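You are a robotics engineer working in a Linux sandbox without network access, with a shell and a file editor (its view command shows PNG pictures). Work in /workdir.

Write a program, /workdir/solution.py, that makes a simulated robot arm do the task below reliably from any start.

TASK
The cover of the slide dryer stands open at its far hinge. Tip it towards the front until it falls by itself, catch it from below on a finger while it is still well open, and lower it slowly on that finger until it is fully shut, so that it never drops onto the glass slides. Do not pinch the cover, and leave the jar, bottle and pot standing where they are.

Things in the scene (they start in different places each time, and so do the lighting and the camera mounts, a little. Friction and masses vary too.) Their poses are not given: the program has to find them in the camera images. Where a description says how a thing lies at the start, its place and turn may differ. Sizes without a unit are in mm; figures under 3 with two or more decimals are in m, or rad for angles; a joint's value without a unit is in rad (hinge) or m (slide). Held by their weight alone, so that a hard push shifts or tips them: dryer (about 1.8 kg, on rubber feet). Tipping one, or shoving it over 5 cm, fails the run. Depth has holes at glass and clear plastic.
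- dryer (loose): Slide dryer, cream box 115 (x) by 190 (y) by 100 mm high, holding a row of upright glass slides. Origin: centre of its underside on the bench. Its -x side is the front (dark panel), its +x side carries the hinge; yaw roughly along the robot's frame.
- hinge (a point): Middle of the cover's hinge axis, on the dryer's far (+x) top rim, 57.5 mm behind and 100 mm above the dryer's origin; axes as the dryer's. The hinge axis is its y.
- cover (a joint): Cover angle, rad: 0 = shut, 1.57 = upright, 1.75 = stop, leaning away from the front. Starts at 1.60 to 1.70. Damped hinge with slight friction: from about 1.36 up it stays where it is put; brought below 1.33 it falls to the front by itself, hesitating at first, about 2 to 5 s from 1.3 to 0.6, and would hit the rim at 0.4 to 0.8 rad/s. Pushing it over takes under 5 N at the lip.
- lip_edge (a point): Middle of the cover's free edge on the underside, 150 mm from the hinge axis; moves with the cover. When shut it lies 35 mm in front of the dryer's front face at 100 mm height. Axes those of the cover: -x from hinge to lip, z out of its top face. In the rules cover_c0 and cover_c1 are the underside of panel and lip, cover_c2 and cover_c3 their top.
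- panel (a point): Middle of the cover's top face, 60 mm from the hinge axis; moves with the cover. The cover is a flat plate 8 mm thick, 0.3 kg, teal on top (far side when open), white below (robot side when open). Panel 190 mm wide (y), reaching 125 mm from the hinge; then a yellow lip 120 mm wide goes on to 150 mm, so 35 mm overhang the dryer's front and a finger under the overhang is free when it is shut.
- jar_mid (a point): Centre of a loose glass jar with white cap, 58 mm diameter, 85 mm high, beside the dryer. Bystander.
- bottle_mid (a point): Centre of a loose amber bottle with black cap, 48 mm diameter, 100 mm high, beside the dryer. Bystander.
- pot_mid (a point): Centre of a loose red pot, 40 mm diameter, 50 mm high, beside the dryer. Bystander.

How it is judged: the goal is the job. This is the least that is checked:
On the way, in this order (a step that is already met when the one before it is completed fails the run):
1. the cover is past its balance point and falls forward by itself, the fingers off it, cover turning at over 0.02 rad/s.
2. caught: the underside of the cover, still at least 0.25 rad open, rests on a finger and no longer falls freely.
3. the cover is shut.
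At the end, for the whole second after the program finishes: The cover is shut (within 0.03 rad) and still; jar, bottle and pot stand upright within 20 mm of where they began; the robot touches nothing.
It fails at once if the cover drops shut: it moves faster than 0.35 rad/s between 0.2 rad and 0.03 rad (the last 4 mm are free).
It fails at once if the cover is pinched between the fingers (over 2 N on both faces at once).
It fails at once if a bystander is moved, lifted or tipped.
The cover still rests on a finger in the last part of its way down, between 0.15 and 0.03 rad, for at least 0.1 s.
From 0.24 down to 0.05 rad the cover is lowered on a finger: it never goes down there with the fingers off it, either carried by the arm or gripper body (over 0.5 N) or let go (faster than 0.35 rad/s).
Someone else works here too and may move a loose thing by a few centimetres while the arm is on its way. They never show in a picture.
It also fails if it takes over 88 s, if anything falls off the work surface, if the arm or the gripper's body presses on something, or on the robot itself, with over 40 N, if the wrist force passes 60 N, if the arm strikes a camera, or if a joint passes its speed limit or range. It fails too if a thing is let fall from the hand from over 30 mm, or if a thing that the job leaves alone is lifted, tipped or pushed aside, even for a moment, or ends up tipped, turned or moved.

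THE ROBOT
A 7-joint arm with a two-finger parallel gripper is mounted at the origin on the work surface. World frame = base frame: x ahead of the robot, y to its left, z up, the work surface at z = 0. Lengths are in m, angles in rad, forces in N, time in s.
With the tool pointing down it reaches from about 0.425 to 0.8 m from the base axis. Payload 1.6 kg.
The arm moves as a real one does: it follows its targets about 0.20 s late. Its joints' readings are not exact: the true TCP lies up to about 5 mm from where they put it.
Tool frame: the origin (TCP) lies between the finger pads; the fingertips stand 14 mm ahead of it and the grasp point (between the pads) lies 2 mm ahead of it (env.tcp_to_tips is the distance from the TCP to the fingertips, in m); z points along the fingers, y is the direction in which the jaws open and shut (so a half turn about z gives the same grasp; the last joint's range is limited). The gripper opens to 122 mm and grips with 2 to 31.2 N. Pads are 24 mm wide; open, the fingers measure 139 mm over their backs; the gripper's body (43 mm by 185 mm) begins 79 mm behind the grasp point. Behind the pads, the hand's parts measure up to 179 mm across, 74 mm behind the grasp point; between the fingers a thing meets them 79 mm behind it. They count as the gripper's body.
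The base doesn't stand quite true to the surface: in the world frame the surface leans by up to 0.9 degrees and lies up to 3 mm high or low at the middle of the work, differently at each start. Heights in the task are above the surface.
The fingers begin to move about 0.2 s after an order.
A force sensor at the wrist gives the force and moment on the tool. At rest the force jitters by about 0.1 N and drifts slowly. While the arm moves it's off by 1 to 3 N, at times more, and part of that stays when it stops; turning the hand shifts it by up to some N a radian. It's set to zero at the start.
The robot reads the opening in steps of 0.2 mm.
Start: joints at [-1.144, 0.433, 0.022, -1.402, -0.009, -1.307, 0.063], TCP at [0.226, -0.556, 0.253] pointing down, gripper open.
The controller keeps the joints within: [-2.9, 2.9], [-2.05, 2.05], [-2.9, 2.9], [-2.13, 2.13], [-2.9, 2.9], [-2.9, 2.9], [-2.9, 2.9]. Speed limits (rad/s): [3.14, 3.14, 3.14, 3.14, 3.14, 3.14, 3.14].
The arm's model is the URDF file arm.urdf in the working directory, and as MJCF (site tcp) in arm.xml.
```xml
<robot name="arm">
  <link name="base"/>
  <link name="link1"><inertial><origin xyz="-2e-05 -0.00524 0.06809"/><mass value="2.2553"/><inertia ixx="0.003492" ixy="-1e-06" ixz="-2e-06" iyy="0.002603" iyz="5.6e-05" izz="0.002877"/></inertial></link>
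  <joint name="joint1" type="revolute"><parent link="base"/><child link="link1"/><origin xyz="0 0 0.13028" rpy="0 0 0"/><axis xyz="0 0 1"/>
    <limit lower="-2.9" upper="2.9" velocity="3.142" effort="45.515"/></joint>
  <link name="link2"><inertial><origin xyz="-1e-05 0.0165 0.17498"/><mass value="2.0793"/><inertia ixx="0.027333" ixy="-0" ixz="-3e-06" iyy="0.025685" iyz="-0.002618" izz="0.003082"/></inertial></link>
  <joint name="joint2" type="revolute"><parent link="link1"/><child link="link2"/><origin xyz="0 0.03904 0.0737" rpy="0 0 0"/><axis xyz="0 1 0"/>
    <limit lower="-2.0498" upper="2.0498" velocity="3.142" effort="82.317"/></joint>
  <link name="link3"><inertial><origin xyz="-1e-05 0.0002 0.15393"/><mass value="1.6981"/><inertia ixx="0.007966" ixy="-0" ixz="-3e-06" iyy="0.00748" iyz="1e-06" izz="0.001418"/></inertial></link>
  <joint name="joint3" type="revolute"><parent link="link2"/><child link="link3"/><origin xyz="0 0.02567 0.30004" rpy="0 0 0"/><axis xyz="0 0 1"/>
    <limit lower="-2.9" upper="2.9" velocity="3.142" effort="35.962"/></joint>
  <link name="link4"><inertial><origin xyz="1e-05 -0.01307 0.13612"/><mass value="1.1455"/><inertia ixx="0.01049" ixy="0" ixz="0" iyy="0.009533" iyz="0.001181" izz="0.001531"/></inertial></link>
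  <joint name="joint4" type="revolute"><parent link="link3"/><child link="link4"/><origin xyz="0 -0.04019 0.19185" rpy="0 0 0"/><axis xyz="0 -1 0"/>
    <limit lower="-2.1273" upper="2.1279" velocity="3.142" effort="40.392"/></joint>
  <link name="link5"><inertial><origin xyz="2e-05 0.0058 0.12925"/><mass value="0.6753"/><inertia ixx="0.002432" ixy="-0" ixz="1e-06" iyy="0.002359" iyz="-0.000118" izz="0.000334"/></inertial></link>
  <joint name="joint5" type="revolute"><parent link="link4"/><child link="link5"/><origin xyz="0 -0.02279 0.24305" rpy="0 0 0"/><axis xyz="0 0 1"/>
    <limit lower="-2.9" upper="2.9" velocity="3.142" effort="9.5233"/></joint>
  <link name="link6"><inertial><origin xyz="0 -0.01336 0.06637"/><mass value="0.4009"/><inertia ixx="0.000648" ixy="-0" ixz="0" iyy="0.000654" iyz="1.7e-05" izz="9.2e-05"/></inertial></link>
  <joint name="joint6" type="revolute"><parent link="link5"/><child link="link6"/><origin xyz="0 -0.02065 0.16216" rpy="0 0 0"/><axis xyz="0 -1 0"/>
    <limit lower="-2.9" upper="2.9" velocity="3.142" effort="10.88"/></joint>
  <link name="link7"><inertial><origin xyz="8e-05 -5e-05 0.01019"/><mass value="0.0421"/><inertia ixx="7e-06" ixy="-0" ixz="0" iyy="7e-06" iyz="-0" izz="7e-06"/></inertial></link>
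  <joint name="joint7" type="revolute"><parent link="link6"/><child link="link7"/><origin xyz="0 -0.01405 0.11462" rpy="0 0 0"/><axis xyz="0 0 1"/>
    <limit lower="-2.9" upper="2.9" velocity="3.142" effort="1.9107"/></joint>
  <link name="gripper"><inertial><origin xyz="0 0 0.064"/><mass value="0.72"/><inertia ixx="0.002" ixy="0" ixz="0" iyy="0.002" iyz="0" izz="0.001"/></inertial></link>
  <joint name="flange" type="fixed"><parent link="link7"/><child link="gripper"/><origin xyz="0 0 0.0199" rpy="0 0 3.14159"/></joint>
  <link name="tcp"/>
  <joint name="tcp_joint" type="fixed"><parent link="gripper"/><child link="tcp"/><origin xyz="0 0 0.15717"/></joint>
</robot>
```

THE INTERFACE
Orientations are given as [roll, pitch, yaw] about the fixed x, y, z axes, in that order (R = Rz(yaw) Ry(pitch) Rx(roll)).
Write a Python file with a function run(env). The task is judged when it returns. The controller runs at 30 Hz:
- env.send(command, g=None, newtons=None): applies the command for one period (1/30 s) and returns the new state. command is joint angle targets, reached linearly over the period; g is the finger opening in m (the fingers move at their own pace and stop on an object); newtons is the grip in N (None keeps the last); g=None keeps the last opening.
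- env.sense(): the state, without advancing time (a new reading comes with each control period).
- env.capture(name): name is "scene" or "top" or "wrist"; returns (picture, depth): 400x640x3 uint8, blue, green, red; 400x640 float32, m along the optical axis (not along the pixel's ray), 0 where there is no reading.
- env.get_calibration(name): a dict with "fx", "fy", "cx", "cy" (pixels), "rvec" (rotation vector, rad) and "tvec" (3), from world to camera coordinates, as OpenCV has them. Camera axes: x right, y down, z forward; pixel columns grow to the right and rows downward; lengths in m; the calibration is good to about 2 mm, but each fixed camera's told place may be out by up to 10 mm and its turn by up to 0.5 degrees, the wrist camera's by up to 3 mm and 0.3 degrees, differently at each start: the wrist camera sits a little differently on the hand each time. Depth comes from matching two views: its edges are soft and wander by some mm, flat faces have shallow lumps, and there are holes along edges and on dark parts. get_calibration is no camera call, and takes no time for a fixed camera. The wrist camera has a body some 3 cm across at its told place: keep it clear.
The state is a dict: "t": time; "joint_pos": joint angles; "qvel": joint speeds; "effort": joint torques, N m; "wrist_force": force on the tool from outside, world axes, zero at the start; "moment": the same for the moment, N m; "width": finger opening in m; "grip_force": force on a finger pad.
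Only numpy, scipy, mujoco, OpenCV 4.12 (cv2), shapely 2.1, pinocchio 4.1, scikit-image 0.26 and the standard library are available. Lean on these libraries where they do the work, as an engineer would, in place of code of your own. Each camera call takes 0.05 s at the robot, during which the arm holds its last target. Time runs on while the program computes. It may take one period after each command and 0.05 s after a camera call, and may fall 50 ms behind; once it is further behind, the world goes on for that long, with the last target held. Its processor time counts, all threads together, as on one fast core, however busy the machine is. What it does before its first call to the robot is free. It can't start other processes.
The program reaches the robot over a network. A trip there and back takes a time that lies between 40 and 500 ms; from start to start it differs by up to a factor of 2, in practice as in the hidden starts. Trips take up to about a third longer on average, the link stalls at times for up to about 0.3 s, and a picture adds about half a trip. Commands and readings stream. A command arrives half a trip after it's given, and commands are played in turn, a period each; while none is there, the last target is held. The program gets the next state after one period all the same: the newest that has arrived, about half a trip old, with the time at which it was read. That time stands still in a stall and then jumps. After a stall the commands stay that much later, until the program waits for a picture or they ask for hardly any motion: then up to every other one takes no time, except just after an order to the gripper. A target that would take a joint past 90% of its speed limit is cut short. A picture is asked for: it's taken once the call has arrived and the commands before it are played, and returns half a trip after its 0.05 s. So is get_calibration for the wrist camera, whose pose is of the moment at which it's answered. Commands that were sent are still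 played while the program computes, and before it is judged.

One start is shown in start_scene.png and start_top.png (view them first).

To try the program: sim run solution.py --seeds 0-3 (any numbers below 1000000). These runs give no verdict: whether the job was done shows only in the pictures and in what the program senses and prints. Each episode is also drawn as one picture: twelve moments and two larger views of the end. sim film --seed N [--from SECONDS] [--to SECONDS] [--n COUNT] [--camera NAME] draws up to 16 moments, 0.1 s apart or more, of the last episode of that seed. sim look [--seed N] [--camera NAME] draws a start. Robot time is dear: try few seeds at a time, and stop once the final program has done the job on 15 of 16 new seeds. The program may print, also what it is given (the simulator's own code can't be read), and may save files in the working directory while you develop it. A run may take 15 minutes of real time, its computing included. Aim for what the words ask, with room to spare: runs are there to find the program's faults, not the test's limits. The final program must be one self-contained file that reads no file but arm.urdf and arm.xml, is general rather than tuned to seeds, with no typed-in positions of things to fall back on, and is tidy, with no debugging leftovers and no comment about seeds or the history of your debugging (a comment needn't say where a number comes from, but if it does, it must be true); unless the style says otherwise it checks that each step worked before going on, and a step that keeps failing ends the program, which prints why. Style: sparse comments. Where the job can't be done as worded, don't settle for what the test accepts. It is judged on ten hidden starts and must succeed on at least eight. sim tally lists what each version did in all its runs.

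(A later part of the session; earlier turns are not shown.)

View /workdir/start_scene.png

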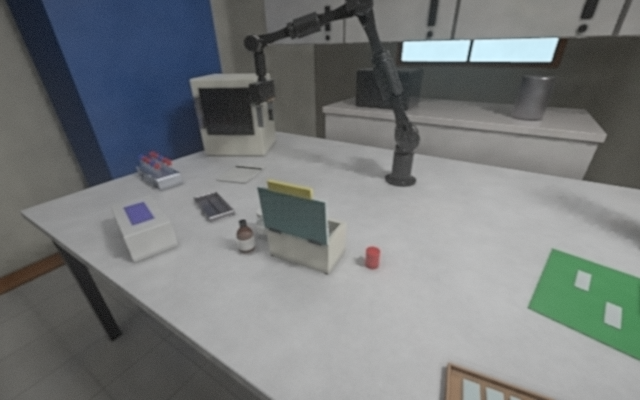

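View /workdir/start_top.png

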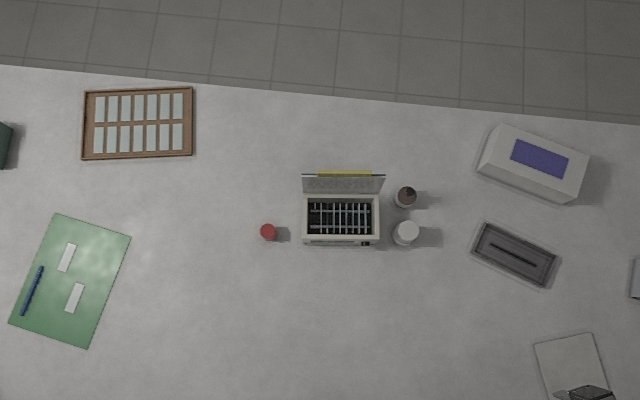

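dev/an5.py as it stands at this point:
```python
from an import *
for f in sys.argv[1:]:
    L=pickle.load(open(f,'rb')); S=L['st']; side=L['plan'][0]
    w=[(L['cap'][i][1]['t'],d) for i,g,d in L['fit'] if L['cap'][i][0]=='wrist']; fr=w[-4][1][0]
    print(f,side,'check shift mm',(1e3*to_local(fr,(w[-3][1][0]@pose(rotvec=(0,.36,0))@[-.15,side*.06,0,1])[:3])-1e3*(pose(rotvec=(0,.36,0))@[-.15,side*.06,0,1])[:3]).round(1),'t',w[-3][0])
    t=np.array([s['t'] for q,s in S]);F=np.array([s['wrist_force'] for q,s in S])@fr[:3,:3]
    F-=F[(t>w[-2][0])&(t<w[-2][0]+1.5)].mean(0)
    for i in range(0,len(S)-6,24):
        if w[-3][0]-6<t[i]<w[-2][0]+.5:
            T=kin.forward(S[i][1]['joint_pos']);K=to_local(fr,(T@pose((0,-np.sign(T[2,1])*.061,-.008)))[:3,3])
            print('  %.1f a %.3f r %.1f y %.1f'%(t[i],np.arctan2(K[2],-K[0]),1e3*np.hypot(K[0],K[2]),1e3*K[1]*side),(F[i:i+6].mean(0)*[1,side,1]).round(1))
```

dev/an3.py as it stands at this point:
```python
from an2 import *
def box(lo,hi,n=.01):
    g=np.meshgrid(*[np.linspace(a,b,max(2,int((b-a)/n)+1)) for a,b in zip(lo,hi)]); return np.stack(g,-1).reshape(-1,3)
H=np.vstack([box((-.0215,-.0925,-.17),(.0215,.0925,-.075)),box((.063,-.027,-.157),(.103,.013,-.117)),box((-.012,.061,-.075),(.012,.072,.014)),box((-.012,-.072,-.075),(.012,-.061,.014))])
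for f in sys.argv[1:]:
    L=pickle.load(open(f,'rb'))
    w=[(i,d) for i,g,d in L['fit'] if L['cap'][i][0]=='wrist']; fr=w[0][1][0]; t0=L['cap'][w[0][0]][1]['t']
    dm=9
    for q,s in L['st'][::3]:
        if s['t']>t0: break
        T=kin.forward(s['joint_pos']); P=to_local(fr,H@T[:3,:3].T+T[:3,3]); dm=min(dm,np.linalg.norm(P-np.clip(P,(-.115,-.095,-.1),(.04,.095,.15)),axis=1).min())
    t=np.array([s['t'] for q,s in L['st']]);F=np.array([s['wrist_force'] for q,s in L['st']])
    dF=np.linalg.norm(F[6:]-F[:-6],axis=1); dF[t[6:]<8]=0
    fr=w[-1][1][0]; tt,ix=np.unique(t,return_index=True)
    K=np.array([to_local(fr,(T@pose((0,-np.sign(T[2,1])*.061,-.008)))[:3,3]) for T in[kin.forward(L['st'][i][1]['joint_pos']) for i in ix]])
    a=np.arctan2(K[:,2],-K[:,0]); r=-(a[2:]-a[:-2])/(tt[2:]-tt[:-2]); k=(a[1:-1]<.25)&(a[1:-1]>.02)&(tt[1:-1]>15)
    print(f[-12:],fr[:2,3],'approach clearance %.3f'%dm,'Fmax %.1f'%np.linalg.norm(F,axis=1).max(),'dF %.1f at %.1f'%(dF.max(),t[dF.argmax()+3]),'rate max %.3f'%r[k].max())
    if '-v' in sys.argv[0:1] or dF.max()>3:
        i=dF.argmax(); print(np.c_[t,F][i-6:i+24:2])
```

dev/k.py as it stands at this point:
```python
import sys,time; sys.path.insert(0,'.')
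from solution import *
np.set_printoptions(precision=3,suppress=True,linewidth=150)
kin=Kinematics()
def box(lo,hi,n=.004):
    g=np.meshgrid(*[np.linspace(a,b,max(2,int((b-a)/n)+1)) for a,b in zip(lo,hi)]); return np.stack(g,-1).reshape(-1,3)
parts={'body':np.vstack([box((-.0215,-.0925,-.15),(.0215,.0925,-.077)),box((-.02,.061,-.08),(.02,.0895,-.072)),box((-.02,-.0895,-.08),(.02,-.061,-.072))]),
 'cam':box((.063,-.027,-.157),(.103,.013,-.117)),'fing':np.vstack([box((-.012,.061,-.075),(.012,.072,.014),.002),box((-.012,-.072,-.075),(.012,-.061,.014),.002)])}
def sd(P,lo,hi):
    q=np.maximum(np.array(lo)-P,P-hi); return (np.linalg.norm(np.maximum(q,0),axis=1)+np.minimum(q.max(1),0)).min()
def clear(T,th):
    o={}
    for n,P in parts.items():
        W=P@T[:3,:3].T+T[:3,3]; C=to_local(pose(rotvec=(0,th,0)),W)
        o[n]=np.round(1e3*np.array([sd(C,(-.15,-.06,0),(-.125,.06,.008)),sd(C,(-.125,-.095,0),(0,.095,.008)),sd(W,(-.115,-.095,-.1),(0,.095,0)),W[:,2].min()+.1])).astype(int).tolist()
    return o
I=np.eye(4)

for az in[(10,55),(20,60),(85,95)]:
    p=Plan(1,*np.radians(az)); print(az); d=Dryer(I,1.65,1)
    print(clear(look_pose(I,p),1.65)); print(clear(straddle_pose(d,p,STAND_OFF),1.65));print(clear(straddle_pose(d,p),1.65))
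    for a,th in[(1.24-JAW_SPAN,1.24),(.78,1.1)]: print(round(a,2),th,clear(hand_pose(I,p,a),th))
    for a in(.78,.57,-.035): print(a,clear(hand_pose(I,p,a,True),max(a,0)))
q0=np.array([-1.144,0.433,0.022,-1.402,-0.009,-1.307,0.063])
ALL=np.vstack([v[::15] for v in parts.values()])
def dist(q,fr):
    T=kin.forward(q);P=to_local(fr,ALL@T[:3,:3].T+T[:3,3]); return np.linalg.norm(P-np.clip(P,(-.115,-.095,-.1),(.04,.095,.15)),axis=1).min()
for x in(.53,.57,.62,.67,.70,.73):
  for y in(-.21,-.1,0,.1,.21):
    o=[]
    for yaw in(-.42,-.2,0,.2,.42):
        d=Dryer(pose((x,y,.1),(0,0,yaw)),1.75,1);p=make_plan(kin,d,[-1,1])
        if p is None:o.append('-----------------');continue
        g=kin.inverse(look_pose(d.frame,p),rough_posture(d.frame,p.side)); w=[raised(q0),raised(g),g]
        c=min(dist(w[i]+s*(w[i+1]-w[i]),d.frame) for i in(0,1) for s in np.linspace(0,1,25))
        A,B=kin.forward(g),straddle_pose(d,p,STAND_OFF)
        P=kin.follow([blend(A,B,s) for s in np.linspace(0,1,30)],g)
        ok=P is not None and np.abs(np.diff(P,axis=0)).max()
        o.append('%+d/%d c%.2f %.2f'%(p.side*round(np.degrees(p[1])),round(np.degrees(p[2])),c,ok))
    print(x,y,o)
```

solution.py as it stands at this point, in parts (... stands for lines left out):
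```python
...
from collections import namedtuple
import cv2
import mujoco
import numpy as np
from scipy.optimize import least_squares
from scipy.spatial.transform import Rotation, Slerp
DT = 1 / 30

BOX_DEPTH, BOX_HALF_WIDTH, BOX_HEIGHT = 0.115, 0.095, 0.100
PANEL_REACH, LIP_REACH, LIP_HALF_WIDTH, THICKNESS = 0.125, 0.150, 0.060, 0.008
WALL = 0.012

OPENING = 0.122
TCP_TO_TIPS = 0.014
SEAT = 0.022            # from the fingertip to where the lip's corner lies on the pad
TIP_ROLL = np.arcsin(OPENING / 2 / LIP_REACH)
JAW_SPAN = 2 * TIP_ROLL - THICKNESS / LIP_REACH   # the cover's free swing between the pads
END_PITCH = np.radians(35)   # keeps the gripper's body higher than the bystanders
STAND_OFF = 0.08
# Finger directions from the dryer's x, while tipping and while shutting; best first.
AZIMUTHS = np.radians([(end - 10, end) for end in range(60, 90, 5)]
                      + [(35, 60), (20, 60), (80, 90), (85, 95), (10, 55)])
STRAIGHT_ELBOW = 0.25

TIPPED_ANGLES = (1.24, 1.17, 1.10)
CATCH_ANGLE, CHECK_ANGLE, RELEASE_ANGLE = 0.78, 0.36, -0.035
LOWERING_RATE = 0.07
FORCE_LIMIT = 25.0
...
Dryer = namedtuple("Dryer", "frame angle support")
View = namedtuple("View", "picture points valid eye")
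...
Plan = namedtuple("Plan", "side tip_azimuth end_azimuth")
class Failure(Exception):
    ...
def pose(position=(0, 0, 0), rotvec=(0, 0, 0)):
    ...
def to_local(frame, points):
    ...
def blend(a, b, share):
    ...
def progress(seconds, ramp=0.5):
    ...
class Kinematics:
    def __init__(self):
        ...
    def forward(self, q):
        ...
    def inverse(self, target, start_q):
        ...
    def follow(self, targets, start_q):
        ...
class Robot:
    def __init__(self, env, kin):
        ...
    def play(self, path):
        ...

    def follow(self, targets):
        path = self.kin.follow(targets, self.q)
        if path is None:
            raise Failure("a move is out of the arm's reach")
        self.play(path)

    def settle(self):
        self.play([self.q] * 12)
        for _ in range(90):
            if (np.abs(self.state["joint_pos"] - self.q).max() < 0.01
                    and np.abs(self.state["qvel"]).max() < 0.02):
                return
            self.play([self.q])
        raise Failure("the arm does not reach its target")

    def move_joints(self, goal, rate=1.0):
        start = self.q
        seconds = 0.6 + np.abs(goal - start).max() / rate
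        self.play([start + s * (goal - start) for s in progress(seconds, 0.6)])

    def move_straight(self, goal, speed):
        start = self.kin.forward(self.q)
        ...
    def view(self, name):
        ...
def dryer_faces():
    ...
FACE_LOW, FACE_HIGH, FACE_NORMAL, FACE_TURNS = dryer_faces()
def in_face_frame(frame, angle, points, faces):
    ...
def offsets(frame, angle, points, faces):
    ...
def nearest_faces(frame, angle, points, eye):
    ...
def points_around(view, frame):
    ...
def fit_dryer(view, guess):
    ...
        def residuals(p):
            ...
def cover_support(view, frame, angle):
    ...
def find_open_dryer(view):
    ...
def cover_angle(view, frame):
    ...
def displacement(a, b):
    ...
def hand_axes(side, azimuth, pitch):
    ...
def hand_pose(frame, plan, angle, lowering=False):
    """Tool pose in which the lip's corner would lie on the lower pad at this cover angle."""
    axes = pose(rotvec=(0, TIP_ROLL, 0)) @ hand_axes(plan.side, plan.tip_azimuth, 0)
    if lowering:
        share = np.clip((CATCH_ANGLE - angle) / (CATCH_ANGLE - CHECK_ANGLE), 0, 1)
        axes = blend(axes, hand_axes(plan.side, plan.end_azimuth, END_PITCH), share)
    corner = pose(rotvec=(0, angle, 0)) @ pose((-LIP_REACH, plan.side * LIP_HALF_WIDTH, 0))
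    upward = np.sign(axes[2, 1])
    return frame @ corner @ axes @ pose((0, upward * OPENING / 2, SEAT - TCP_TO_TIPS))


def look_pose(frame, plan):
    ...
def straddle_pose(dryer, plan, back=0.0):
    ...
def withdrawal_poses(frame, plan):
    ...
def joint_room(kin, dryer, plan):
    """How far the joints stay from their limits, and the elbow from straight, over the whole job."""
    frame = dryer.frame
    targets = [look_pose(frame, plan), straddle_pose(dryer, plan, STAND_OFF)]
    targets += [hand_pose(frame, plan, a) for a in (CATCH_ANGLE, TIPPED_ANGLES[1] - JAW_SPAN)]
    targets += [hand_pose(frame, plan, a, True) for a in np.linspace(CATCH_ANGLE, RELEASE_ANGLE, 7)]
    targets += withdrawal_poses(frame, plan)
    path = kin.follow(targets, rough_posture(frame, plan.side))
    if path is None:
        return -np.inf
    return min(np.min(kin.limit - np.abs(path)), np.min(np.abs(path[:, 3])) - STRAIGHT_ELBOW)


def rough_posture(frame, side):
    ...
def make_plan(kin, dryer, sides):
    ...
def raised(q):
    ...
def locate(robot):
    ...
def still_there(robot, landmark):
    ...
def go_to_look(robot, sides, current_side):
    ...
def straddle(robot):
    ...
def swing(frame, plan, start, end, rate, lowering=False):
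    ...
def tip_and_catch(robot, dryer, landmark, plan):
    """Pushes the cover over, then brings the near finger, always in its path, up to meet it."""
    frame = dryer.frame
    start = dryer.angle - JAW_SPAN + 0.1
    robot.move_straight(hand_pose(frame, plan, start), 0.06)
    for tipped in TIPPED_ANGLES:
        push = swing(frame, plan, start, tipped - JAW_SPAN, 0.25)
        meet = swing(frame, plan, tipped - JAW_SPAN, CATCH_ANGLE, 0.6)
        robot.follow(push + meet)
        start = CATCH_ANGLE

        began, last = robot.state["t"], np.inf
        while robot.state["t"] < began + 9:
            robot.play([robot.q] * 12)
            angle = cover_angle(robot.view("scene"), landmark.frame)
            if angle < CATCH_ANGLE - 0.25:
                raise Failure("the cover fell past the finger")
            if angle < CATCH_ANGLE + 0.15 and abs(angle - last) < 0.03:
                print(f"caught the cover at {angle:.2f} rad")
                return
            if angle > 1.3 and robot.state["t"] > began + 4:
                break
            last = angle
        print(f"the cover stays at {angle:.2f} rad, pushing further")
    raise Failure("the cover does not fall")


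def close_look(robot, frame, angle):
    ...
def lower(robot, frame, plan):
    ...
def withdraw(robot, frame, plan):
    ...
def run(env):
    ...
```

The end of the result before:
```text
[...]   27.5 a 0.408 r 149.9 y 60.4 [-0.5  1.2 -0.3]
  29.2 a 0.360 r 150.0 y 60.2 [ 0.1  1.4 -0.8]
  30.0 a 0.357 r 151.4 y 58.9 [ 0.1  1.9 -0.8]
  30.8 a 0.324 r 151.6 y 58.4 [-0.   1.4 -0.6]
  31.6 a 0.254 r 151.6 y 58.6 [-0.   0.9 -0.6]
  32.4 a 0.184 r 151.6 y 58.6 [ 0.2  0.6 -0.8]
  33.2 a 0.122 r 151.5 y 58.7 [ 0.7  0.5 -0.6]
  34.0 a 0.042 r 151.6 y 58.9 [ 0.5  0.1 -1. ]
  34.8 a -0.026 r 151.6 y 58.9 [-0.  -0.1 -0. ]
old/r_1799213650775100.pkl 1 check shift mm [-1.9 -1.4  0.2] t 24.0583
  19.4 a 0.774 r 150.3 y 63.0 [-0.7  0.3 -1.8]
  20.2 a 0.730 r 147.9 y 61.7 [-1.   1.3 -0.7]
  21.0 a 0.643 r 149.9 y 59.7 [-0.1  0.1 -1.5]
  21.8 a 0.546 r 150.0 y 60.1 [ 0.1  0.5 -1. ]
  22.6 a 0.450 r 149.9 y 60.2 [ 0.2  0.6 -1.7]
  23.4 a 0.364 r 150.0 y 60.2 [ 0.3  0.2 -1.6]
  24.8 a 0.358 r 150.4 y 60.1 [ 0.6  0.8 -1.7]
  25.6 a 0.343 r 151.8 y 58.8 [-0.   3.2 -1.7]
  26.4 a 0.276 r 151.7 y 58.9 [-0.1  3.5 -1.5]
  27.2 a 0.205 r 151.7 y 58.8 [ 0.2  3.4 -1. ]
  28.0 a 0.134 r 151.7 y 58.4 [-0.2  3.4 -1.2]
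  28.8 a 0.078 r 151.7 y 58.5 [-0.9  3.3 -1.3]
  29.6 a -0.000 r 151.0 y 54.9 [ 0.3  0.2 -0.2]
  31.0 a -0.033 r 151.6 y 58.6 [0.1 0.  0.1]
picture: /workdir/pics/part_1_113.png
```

```bash
cd /workdir; python - <<'E'
s=open('solution.py').read()
s=s.replace("SEAT = 0.022            # from the fingertip to where the lip's corner lies on the pad\n","""# From the fingertip to the lip's corner on the pad when shut, checked and caught. The finger eases
# outward on the way down, because any inward drift would wedge the corner on the sloping pad.
SEATS = (0.020, 0.023, 0.028)
""")
s=s.replace("END_PITCH = np.radians(35)   # keeps the gripper's body higher than the bystanders\n","")
s=s.replace('''    if lowering:
        share = np.clip((CATCH_ANGLE - angle) / (CATCH_ANGLE - CHECK_ANGLE), 0, 1)
        axes = blend(axes, hand_axes(plan.side, plan.end_azimuth, END_PITCH), share)
''','''    seat = SEATS[-1]
    if lowering:
        # The slope keeps the gripper's body above the bystanders, which are nearer from the side.
        pitch = np.radians(np.interp(np.degrees(plan.end_azimuth), (60, 90), (29, 33)))
        share = np.interp(angle, (CHECK_ANGLE, CATCH_ANGLE), (1, 0))
        axes = blend(axes, hand_axes(plan.side, plan.end_azimuth, pitch), share)
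        seat = np.interp(angle, (0, CHECK_ANGLE, CATCH_ANGLE), SEATS)
''').replace("SEAT - TCP_TO_TIPS","seat - TCP_TO_TIPS")
s=s.replace('''    frame = dryer.frame
    robot.move_straight(hand_pose(frame, plan, CHECK_ANGLE, True), 0.01)
''','''    if displacement(dryer.frame, frame) > 0.008:
        print("the dryer has shifted, following it")
        frame = dryer.frame
        robot.move_straight(hand_pose(frame, plan, CHECK_ANGLE, True), 0.01)
''')
a=s.index("    def settle"); b=s.index("    def move_joints")
s=s[:a]+'''    def settle(self):
        self.play([self.q] * 15)
        for _ in range(45):
            error = np.abs(self.state["joint_pos"] - self.q).max()
            if error < 0.01 and np.abs(self.state["qvel"]).max() < 0.02:
                break
            self.play([self.q])
        if error > 0.05:
            raise Failure("the arm does not reach its target")

'''+s[b:]
open('solution.py','w').write(s)
s=open('dev/k.py').read().replace("for az in[(10,55),(20,60),(85,95)]","for az in[(20,60),(50,60),(65,75),(85,95)]").replace("for a in(.78,.57,-.035)","for a in(.78,.57,0,-.035)")
open('dev/k.py','w').write(s)
E
python dev/k.py | awk 'NR<=40 || /----/'; mv data/r_* old; cat solution.py dev/wrap.py > dbg.py; sim run dbg.py --seeds 106-107 | grep -v scene; sim run dbg.py --seeds 115 | grep -v scene; python dev/an5.py data/r_*; python dev/an3.py data/r_* | grep pkl
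```

```text
(20, 60)
{'body': [246, 245, 244, 244], 'cam': [327, 325, 306, 332], 'fing': [170, 172, 158, 205]}
{'body': [140, 151, 240, 338], 'cam': [190, 214, 328, 428], 'fing': [72, 86, 168, 268]}
{'body': [60, 72, 166, 266], 'cam': [115, 139, 255, 355], 'fing': [50, 48, 96, 196]}
0.46 1.24 {'body': [56, 70, 111, 184], 'cam': [118, 140, 197, 288], 'fing': [0, 9, 37, 136]}
0.78 1.1 {'body': [51, 64, 144, 240], 'cam': [105, 130, 233, 333], 'fing': [46, 49, 73, 173]}
0.78 {'body': [55, 70, 144, 240], 'cam': [122, 141, 233, 333], 'fing': [0, 10, 73, 173]}
0.57 {'body': [58, 59, 113, 201], 'cam': [126, 146, 213, 309], 'fing': [1, 10, 52, 152]}
0 {'body': [63, 50, 61, 107], 'cam': [131, 146, 159, 196], 'fing': [0, 11, 16, 81]}
-0.035 {'body': [61, 49, 60, 100], 'cam': [128, 144, 156, 186], 'fing': [5, 14, 15, 75]}
(50, 60)
{'body': [226, 221, 243, 244], 'cam': [306, 298, 300, 332], 'fing': [150, 147, 158, 205]}
{'body': [141, 130, 208, 291], 'cam': [191, 197, 308, 401], 'fing': [72, 72, 149, 248]}
{'body': [61, 52, 143, 241], 'cam': [118, 135, 252, 352], 'fing': [50, 50, 99, 199]}
0.46 1.24 {'body': [57, 50, 88, 164], 'cam': [121, 136, 193, 285], 'fing': [0, 9, 40, 138]}
0.78 1.1 {'body': [55, 45, 121, 216], 'cam': [108, 126, 230, 330], 'fing': [46, 49, 76, 176]}
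0.78 {'body': [56, 50, 121, 216], 'cam': [124, 138, 230, 330], 'fing': [0, 10, 76, 176]}
0.57 {'body': [58, 48, 100, 189], 'cam': [126, 141, 209, 306], 'fing': [0, 11, 53, 153]}
0 {'body': [63, 50, 61, 107], 'cam': [131, 146, 159, 196], 'fing': [0, 11, 16, 81]}
-0.035 {'body': [61, 49, 60, 100], 'cam': [128, 144, 156, 186], 'fing': [5, 14, 15, 75]}
(65, 75)
{'body': [217, 209, 246, 244], 'cam': [295, 285, 300, 332], 'fing': [140, 135, 161, 205]}
{'body': [142, 120, 187, 259], 'cam': [191, 187, 290, 371], 'fing': [72, 66, 137, 236]}
{'body': [62, 42, 129, 226], 'cam': [118, 125, 241, 338], 'fing': [50, 51, 103, 203]}
0.46 1.24 {'body': [57, 40, 74, 151], 'cam': [121, 126, 183, 274], 'fing': [0, 9, 44, 142]}
0.78 1.1 {'body': [58, 37, 106, 201], 'cam': [110, 117, 219, 317], 'fing': [46, 49, 80, 180]}
0.78 {'body': [57, 40, 106, 201], 'cam': [125, 128, 219, 317], 'fing': [0, 10, 80, 180]}
0.57 {'body': [58, 37, 87, 177], 'cam': [126, 132, 201, 298], 'fing': [0, 12, 56, 155]}
0 {'body': [62, 41, 50, 110], 'cam': [131, 139, 152, 198], 'fing': [0, 12, 19, 80]}
-0.035 {'body': [60, 39, 49, 103], 'cam': [127, 136, 149, 189], 'fing': [5, 14, 19, 75]}
(85, 95)
{'body': [204, 195, 253, 244], 'cam': [281, 267, 303, 332], 'fing': [126, 120, 168, 205]}
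{'body': [143, 110, 154, 211], 'cam': [192, 173, 260, 317], 'fing': [72, 59, 119, 218]}
{'body': [63, 30, 108, 204], 'cam': [119, 111, 220, 311], 'fing': [50, 54, 111, 211]}
0.46 1.24 {'body': [58, 27, 54, 134], 'cam': [122, 112, 167, 252], 'fing': [0, 12, 52, 148]}
0.78 1.1 {'body': [62, 29, 86, 179], 'cam': [114, 104, 200, 290], 'fing': [46, 49, 88, 188]}
0.78 {'body': [58, 28, 86, 179], 'cam': [126, 115, 200, 290], 'fing': [0, 13, 88, 188]}
0.57 {'body': [59, 24, 69, 160], 'cam': [127, 120, 189, 282], 'fing': [0, 12, 61, 159]}
0 {'body': [60, 31, 36, 112], 'cam': [131, 129, 141, 201], 'fing': [0, 10, 21, 80]}
-0.035 {'body': [58, 28, 34, 106], 'cam': [127, 126, 139, 192], 'fing': [4, 10, 21, 74]}
0.67 -0.21 ['+50/60 c0.10 0.06', '-50/60 c0.10 0.05', '-50/60 c0.10 0.07', '+75/85 c0.10 0.04', '-----------------']
0.67 0.21 ['-----------------', '+20/60 c0.10 0.05', '-75/85 c0.10 0.05', '+50/60 c0.10 0.06', '-50/60 c0.10 0.05']
0.7 0.21 ['-----------------', '+20/60 c0.10 0.08', '-70/80 c0.10 0.05', '+50/60 c0.10 0.06', '-50/60 c0.10 0.06']
0.73 0.21 ['-----------------', '-75/85 c0.10 0.05', '-60/70 c0.10 0.05', '-50/60 c0.10 0.05', '+50/60 c0.10 0.05']
seed 106: ran (40.19 s, 0.97 s of it while the program computed)
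  peaks (forces smoothed over 0.04 s; joint_speed as a share of its limit): {'wrist_N': 1.64, 'joint_speed': 0.39}
  printed:
    plan (-1, array([50., 60.]))
    7.8 wrist p [ 0.6853 -0.1423  0.0995] rv [ 0.001 -0.006 -0.05 ] ang 1.646 sup 1.00
    plan (-1, array([50., 60.]))
    19.0 angle 1.056
    19.8 angle 0.812
    20.6 angle 0.770
    21.4 angle 0.771
    caught the cover at 0.77 rad
    26.6 wrist p [ 0.6862 -0.1407  0.1025] rv [ 0.001 -0.014 -0.048] ang 0.354 sup 0.96
    the cover follows the finger, now at 0.35 rad
    33.9 wrist p [ 0.685  -0.1404  0.1018] rv [-0.    -0.012 -0.041] ang 0.007 sup 0.96
    38.7 wrist p [ 0.6849 -0.1419  0.1012] rv [ 0.001 -0.01  -0.041] ang 0.007 sup 1.00
    the cover is shut (0.007 rad)
    data/r_1799214267823019.pkl
seed 107: ran (40.1 s, 0.96 s of it while the program computed)
  peaks (forces smoothed over 0.04 s; joint_speed as a share of its limit): {'wrist_N': 1.28, 'joint_speed': 0.44}
  printed:
    plan (-1, array([50., 60.]))
    7.7 wrist p [0.6409 0.0539 0.0993] rv [-0.016  0.005  0.229] ang 1.633 sup 1.00
    plan (-1, array([50., 60.]))
    19.0 angle 1.121
    19.8 angle 0.982
    20.6 angle 0.775
    21.4 angle 0.773
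    caught the cover at 0.77 rad
    26.5 wrist p [0.6416 0.057  0.1018] rv [-0.011  0.001  0.234] ang 0.357 sup 0.96
    the cover follows the finger, now at 0.36 rad
    33.9 wrist p [0.6406 0.0584 0.102 ] rv [-0.013  0.     0.238] ang 0.005 sup 0.96
    38.6 wrist p [0.6407 0.0554 0.101 ] rv [-0.014  0.002  0.235] ang 0.006 sup 1.00
    the cover is shut (0.006 rad)
    data/r_1799214268295286.pkl
seed 106 drawn, picture: /workdir/pics/film_34_106.png
seed 107 drawn, picture: /workdir/pics/film_34_107.png
2 run
seed 115: ran (38.66 s, 0.91 s of it while the program computed)
  peaks (forces smoothed over 0.04 s; joint_speed as a share of its limit): {'wrist_N': 1.83, 'joint_speed': 0.43}
  printed:
    plan (-1, array([50., 60.]))
    7.4 wrist p [0.6344 0.0391 0.0954] rv [-0.011  0.01   0.254] ang 1.754 sup 1.00
    plan (-1, array([50., 60.]))
    19.1 angle 0.949
    19.8 angle 0.768
    20.5 angle 0.763
    caught the cover at 0.76 rad
    25.5 wrist p [0.6349 0.0407 0.0991] rv [-0.008  0.     0.254] ang 0.349 sup 0.94
    the cover follows the finger, now at 0.35 rad
    32.6 wrist p [0.6349 0.0412 0.0986] rv [-0.009  0.003  0.262] ang 0.008 sup 0.94
    37.2 wrist p [0.6354 0.0399 0.0978] rv [-0.009  0.005  0.262] ang 0.009 sup 1.00
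    the cover is shut (0.009 rad)
    data/r_1799214294277376.pkl
seed 115 drawn, picture: /workdir/pics/film_35_115.png
1 run
data/r_1799214267823019.pkl -1 check shift mm [0.6 1.2 2. ] t 26.5667
  20.9 a 0.764 r 146.4 y 55.5 [-1.2  0.  -1.5]
  22.1 a 0.764 r 146.3 y 55.6 [-1.8  0.2 -0.5]
  22.9 a 0.673 r 146.6 y 55.9 [-0.6  0.3 -1.4]
  23.7 a 0.582 r 147.9 y 56.7 [-0.5  0.2 -1.3]
  24.5 a 0.487 r 148.7 y 57.7 [-0.4 -0.3 -0.9]
  25.3 a 0.393 r 149.3 y 59.0 [-0.2 -0.1 -1.1]
  26.9 a 0.357 r 149.6 y 59.3 [-0.2 -0.2 -1.5]
  27.7 a 0.335 r 149.8 y 59.5 [-0.  -0.1 -1.3]
  28.6 a 0.282 r 149.8 y 59.7 [ 0.1 -0.4 -1.1]
  29.4 a 0.228 r 150.0 y 60.0 [ 0.1 -0.6 -1.4]
  30.1 a 0.175 r 150.2 y 60.4 [ 0.4 -0.9 -1.1]
  30.9 a 0.131 r 150.4 y 60.8 [ 0.3 -1.1 -1.4]
  31.7 a 0.064 r 150.6 y 61.6 [-0.1 -0.1 -1.1]
  32.5 a 0.013 r 150.7 y 61.5 [-0.1 -0.1  0. ]
  34.1 a -0.029 r 150.9 y 61.6 [ 0. -0.  0.]
data/r_1799214268295286.pkl -1 check shift mm [1.3 1.9 1.6] t 26.5417
  20.7 a 0.771 r 146.2 y 53.7 [-0.4 -0.4 -0. ]
  22.0 a 0.771 r 146.2 y 53.7 [-0.5 -0.6  0.2]
  22.8 a 0.683 r 146.1 y 56.1 [ 0.2 -0.3 -0. ]
  23.6 a 0.596 r 147.9 y 56.9 [-0.1 -0.   0. ]
  24.4 a 0.501 r 148.6 y 57.8 [ 0.1 -0.2 -0.2]
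  25.2 a 0.407 r 149.2 y 58.8 [-0.1 -0.2 -0.7]
  26.8 a 0.357 r 149.6 y 59.2 [-0.1 -0.1 -0.8]
  27.6 a 0.337 r 149.8 y 59.6 [-0.1 -0.3 -0.4]
  28.4 a 0.284 r 149.9 y 59.9 [-0.1 -0.3 -0.5]
  29.2 a 0.229 r 150.1 y 60.3 [-0.1 -0.2 -0.9]
  30.0 a 0.181 r 150.2 y 60.4 [ 0.4 -0.4 -0.7]
  30.8 a 0.124 r 150.2 y 60.3 [-0.1 -0.2 -0.7]
  31.6 a 0.066 r 150.4 y 60.4 [ 0.3 -0.4 -0.7]
  32.4 a 0.013 r 151.0 y 62.0 [-0.1  0.1  0.2]
  33.2 a -0.029 r 151.8 y 64.1 [-0.1  0.  -0. ]
data/r_1799214294277376.pkl -1 check shift mm [0.4 1.3 2.2] t 25.4667
  20.8 a 0.765 r 146.3 y 55.3 [-0.2 -0.1 -1.1]
  21.6 a 0.701 r 145.0 y 55.4 [-0.4 -0.  -0.8]
  22.4 a 0.626 r 147.4 y 56.1 [ 0.5  0.1 -1.3]
  23.2 a 0.528 r 148.5 y 57.5 [ 0.4 -0.1 -1.1]
  24.0 a 0.435 r 149.0 y 58.6 [ 0.4 -0.  -0.8]
  24.8 a 0.358 r 149.5 y 59.3 [ 0.4  0.  -1.3]
  26.2 a 0.350 r 149.9 y 59.5 [ 0.4 -0.  -1.2]
  27.0 a 0.300 r 149.8 y 59.6 [ 0.1 -0.2 -1.3]
  27.8 a 0.245 r 150.0 y 60.0 [ 0.4 -0.  -1.4]
  28.6 a 0.195 r 150.2 y 60.4 [ 0.7 -0.3 -1.3]
  29.4 a 0.144 r 150.4 y 60.9 [ 0.3  0.2 -1.3]
  30.2 a 0.081 r 150.5 y 61.1 [ 0.2 -0.  -1.3]
  31.0 a 0.028 r 150.8 y 61.4 [ 0.2  0.1 -0. ]
  31.8 a -0.025 r 150.9 y 61.6 [-0.   0.1 -0. ]
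67823019.pkl [ 0.6849 -0.1419] approach clearance 0.075 Fmax 5.4 dF 2.7 at 9.7 rate max 0.117
68295286.pkl [0.6407 0.0554] approach clearance 0.068 Fmax 3.9 dF 2.4 at 12.4 rate max 0.109
94277376.pkl [0.6354 0.0399] approach clearance 0.082 Fmax 4.0 dF 2.4 at 8.6 rate max 0.110
```

```bash
cd /workdir; for r in 200-203 204-207 208-211 212-215; do sim run solution.py --seeds $r | grep -v drawn | sed 's/peaks (forces[^)]*)//' ; done
python - <<'E'
import cv2,glob,numpy as np
ims=[cv2.imread(glob.glob('/workdir/pics/film_*_%d.png'%s)[0]) for s in range(200,216)]
t=[cv2.resize(i[675:,600:],(480,360)) for i in ims]
cv2.imwrite('/workdir/pics/a.png',np.vstack([np.hstack(t[i:i+4]) for i in range(0,16,4)]))
d=[np.hstack([cv2.resize(x[70:200,70:230],None,fx=1.5,fy=1.5) for x in(i[:225,:300],i[450:675,900:])]) for i in ims]
cv2.imwrite('/workdir/pics/b.png',np.vstack([np.hstack(d[i:i+4]) for i in range(0,16,4)]))
E
```

View /workdir/pics/a.png

View /workdir/pics/b.png

```text
seed 200: ran (39.02 s, 0.96 s of it while the program computed)
  : {'wrist_N': 2.24, 'joint_speed': 0.41}
  printed:
    caught the cover at 0.76 rad
    the cover follows the finger, now at 0.35 rad
    the cover is shut (0.008 rad)
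seed 201: ran (38.18 s, 0.82 s of it while the program computed)
  : {'wrist_N': 2.49, 'joint_speed': 0.4}
  printed:
    caught the cover at 0.78 rad
    the cover follows the finger, now at 0.34 rad
    the cover is shut (0.007 rad)
seed 202: ran (40.0 s, 0.87 s of it while the program computed)
  : {'wrist_N': 1.81, 'joint_speed': 0.4}
  printed:
    caught the cover at 0.80 rad
    the cover follows the finger, now at 0.35 rad
    the cover is shut (0.006 rad)
seed 203: ran (38.53 s, 0.84 s of it while the program computed)
  : {'wrist_N': 2.74, 'joint_speed': 0.39}
  printed:
    caught the cover at 0.77 rad
    the cover follows the finger, now at 0.34 rad
    the cover is shut (0.008 rad)
4 run
seed 204: ran (39.25 s, 0.83 s of it while the program computed)
  : {'wrist_N': 2.21, 'joint_speed': 0.38}
  printed:
    caught the cover at 0.78 rad
    the cover follows the finger, now at 0.35 rad
    the cover is shut (0.008 rad)
seed 205: ran (40.92 s, 1.02 s of it while the program computed)
  : {'wrist_N': 2.16, 'joint_speed': 0.37}
  printed:
    caught the cover at 0.78 rad
    the cover follows the finger, now at 0.34 rad
    the cover is shut (0.000 rad)
seed 206: ran (40.2 s, 0.81 s of it while the program computed)
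  : {'wrist_N': 2.17, 'joint_speed': 0.4}
  printed:
    caught the cover at 0.76 rad
    the cover follows the finger, now at 0.34 rad
    the cover is shut (0.006 rad)
seed 207: ran (39.01 s, 0.89 s of it while the program computed)
  : {'wrist_N': 1.48, 'joint_speed': 0.39}
  printed:
    caught the cover at 0.76 rad
    the cover follows the finger, now at 0.36 rad
    the cover is shut (0.004 rad)
4 run
seed 208: ran (41.37 s, 0.95 s of it while the program computed)
  : {'wrist_N': 2.31, 'joint_speed': 0.38}
  printed:
    caught the cover at 0.76 rad
    the cover follows the finger, now at 0.33 rad
    the cover is shut (0.011 rad)
seed 209: ran (39.72 s, 0.88 s of it while the program computed)
  : {'wrist_N': 1.86, 'joint_speed': 0.41}
  printed:
    caught the cover at 0.77 rad
    the cover follows the finger, now at 0.35 rad
    the cover is shut (0.007 rad)
seed 210: ran (38.43 s, 0.95 s of it while the program computed)
  : {'wrist_N': 1.74, 'joint_speed': 0.37}
  printed:
    caught the cover at 0.77 rad
    the cover follows the finger, now at 0.33 rad
    the cover is shut (0.001 rad)
seed 211: ran (41.98 s, 1.03 s of it while the program computed)
  : {'wrist_N': 1.77, 'joint_speed': 0.4}
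  printed:
    caught the cover at 0.78 rad
    the cover follows the finger, now at 0.35 rad
    the cover is shut (0.007 rad)
4 run
seed 212: ran (40.43 s, 0.83 s of it while the program computed)
  : {'wrist_N': 1.26, 'joint_speed': 0.42}
  printed:
    caught the cover at 0.79 rad
    the cover follows the finger, now at 0.35 rad
    the cover is shut (0.003 rad)
seed 213: ran (40.81 s, 0.94 s of it while the program computed)
  : {'wrist_N': 2.25, 'joint_speed': 0.37}
  printed:
    caught the cover at 0.78 rad
    the cover follows the finger, now at 0.34 rad
    the cover is shut (0.009 rad)
seed 214: ran (39.11 s, 0.87 s of it while the program computed)
  : {'wrist_N': 1.49, 'joint_speed': 0.38}
  printed:
    caught the cover at 0.78 rad
    the cover follows the finger, now at 0.37 rad
    the cover is shut (0.006 rad)
seed 215: ran (40.74 s, 0.92 s of it while the program computed)
  : {'wrist_N': 1.56, 'joint_speed': 0.42}
  printed:
    caught the cover at 0.78 rad
    the cover follows the finger, now at 0.36 rad
    the cover is shut (0.009 rad)
4 run
```

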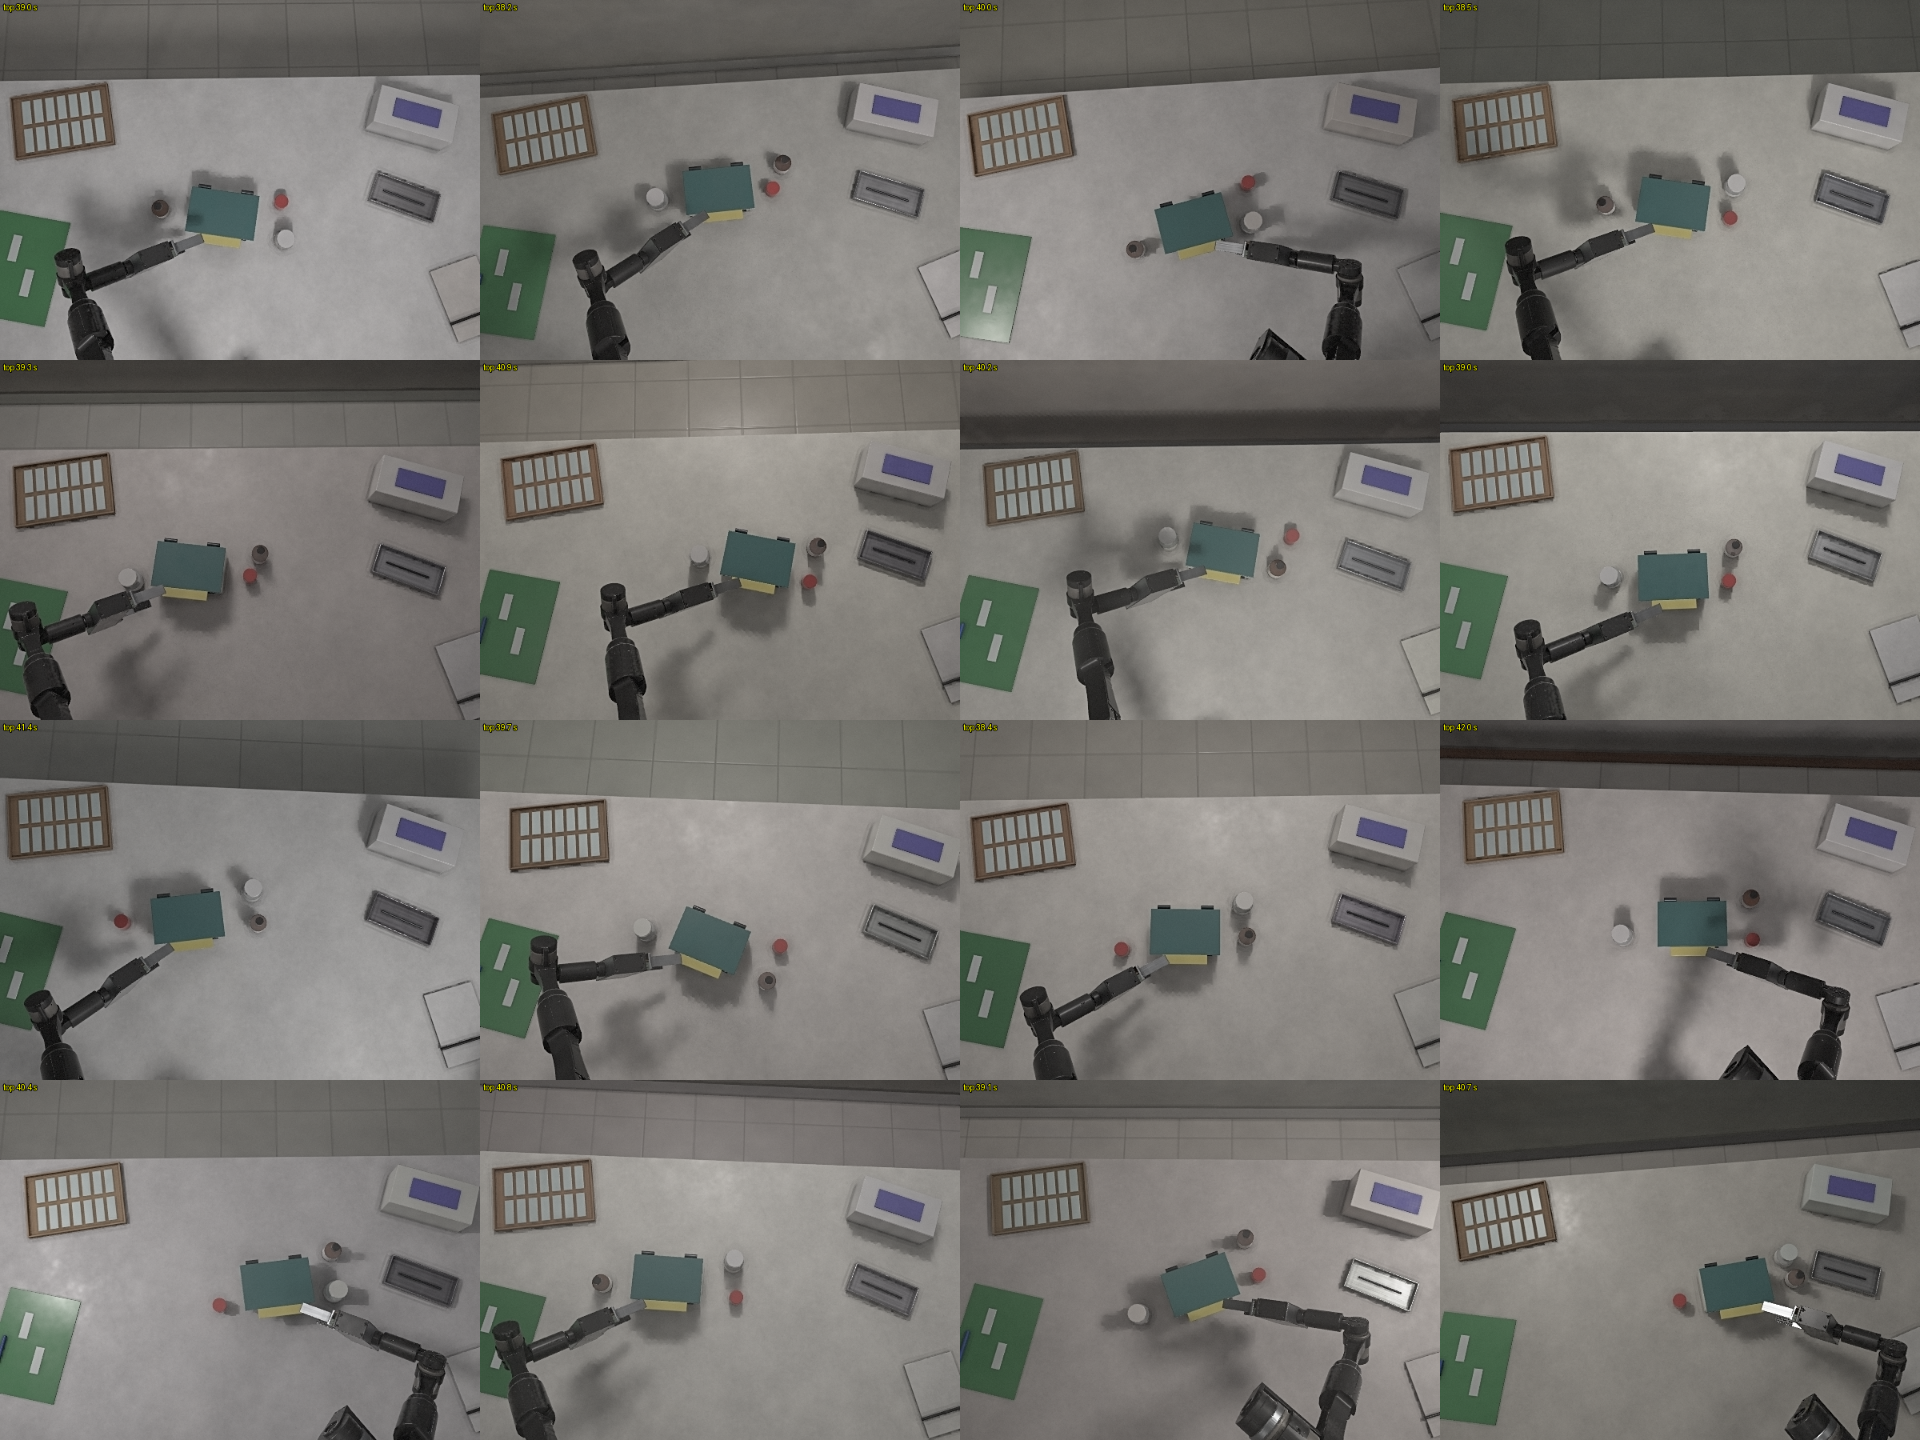

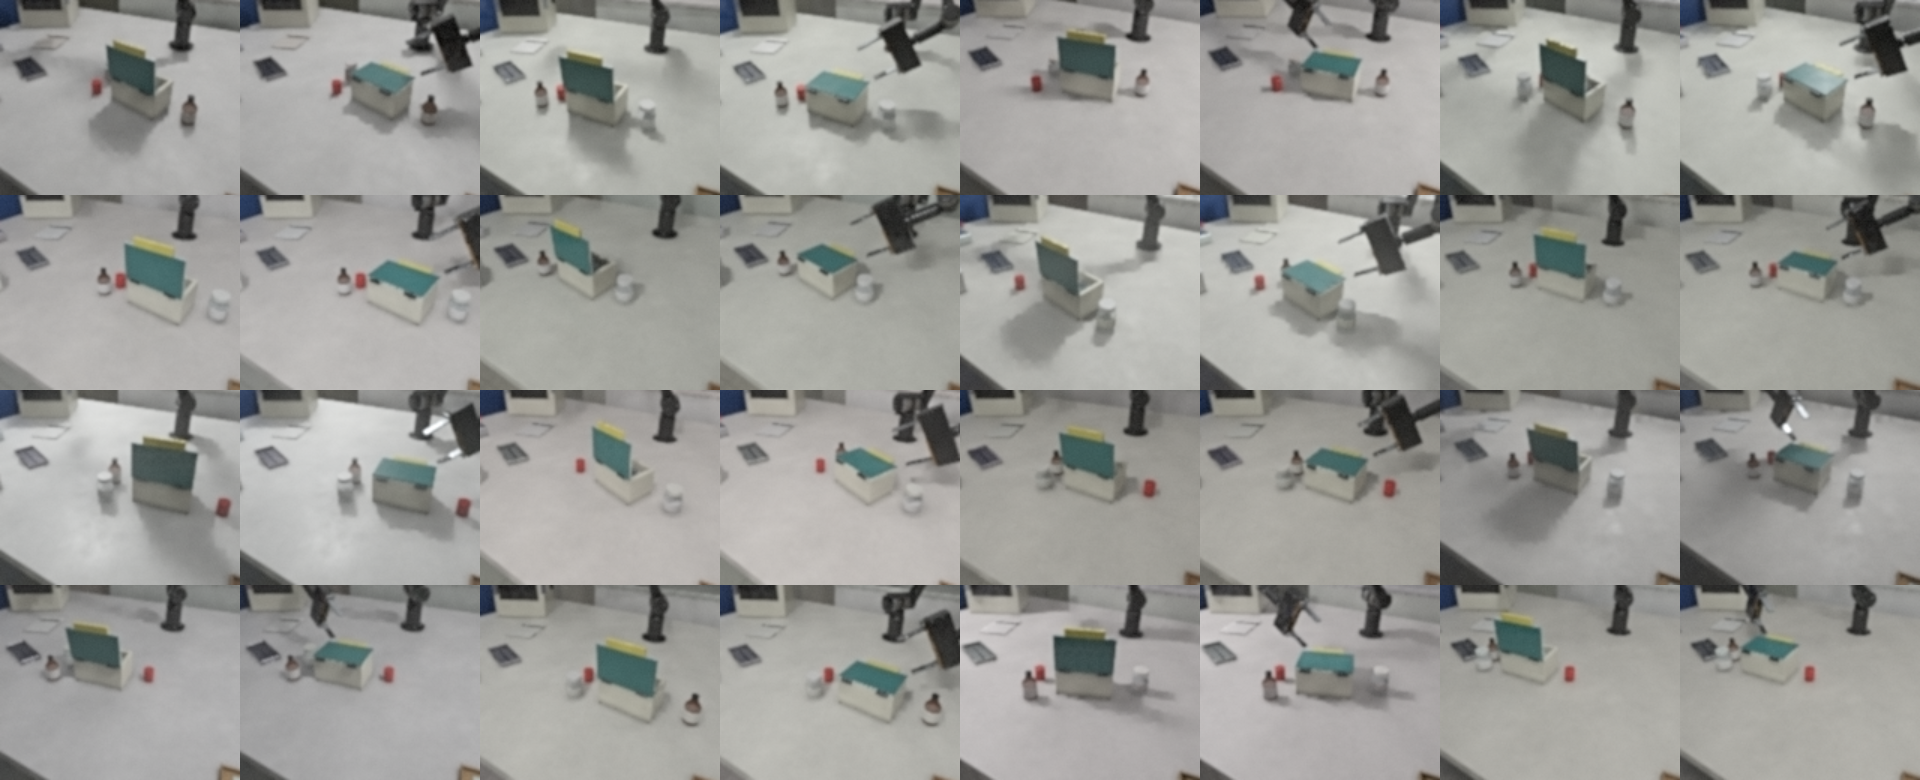

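```bash
cd /workdir; sim tally; rm -rf dbg*.py old data __pycache__; grep -n -i -E "seed|debug|pickle" solution.py; ls
```

```text
version 1, dev/p0.py: 3 runs, on seeds 0-2; peak wrist force 0 N, highest fall 0 mm, largest shift of a thing to be left alone 0 mm
version 2, dbg.py: 2 runs, on seeds 0-1; peak wrist force 2 N, highest fall 0 mm, largest shift of a thing to be left alone 0 mm
version 3, dbg.py: 6 runs, on seeds 2-7; peak wrist force 5 N, highest fall 0 mm, largest shift of a thing to be left alone 0 mm
version 4, dbgA.py: 1 runs, on seeds 7; peak wrist force 4 N, highest fall 0 mm, largest shift of a thing to be left alone 0 mm
version 5, dbgB.py: 1 runs, on seeds 3; peak wrist force 5 N, highest fall 0 mm, largest shift of a thing to be left alone 0 mm
version 6, solution.py: 16 runs, on seeds 100-115; peak wrist force 6 N, highest fall 0 mm, largest shift of a thing to be left alone 0 mm
version 7, dbg.py: 3 runs, on seeds 106-107,115; peak wrist force 6 N, highest fall 0 mm, largest shift of a thing to be left alone 0 mm
version 8, dbg.py: 3 runs, on seeds 106-107,115; peak wrist force 2 N, highest fall 0 mm, largest shift of a thing to be left alone 0 mm
version 9, solution.py as it stands: 16 runs, on seeds 200-215; peak wrist force 3 N, highest fall 0 mm, largest shift of a thing to be left alone 0 mm
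arm.urdf
arm.xml
dev
pics
solution.py
start_scene.png
start_top.png
```

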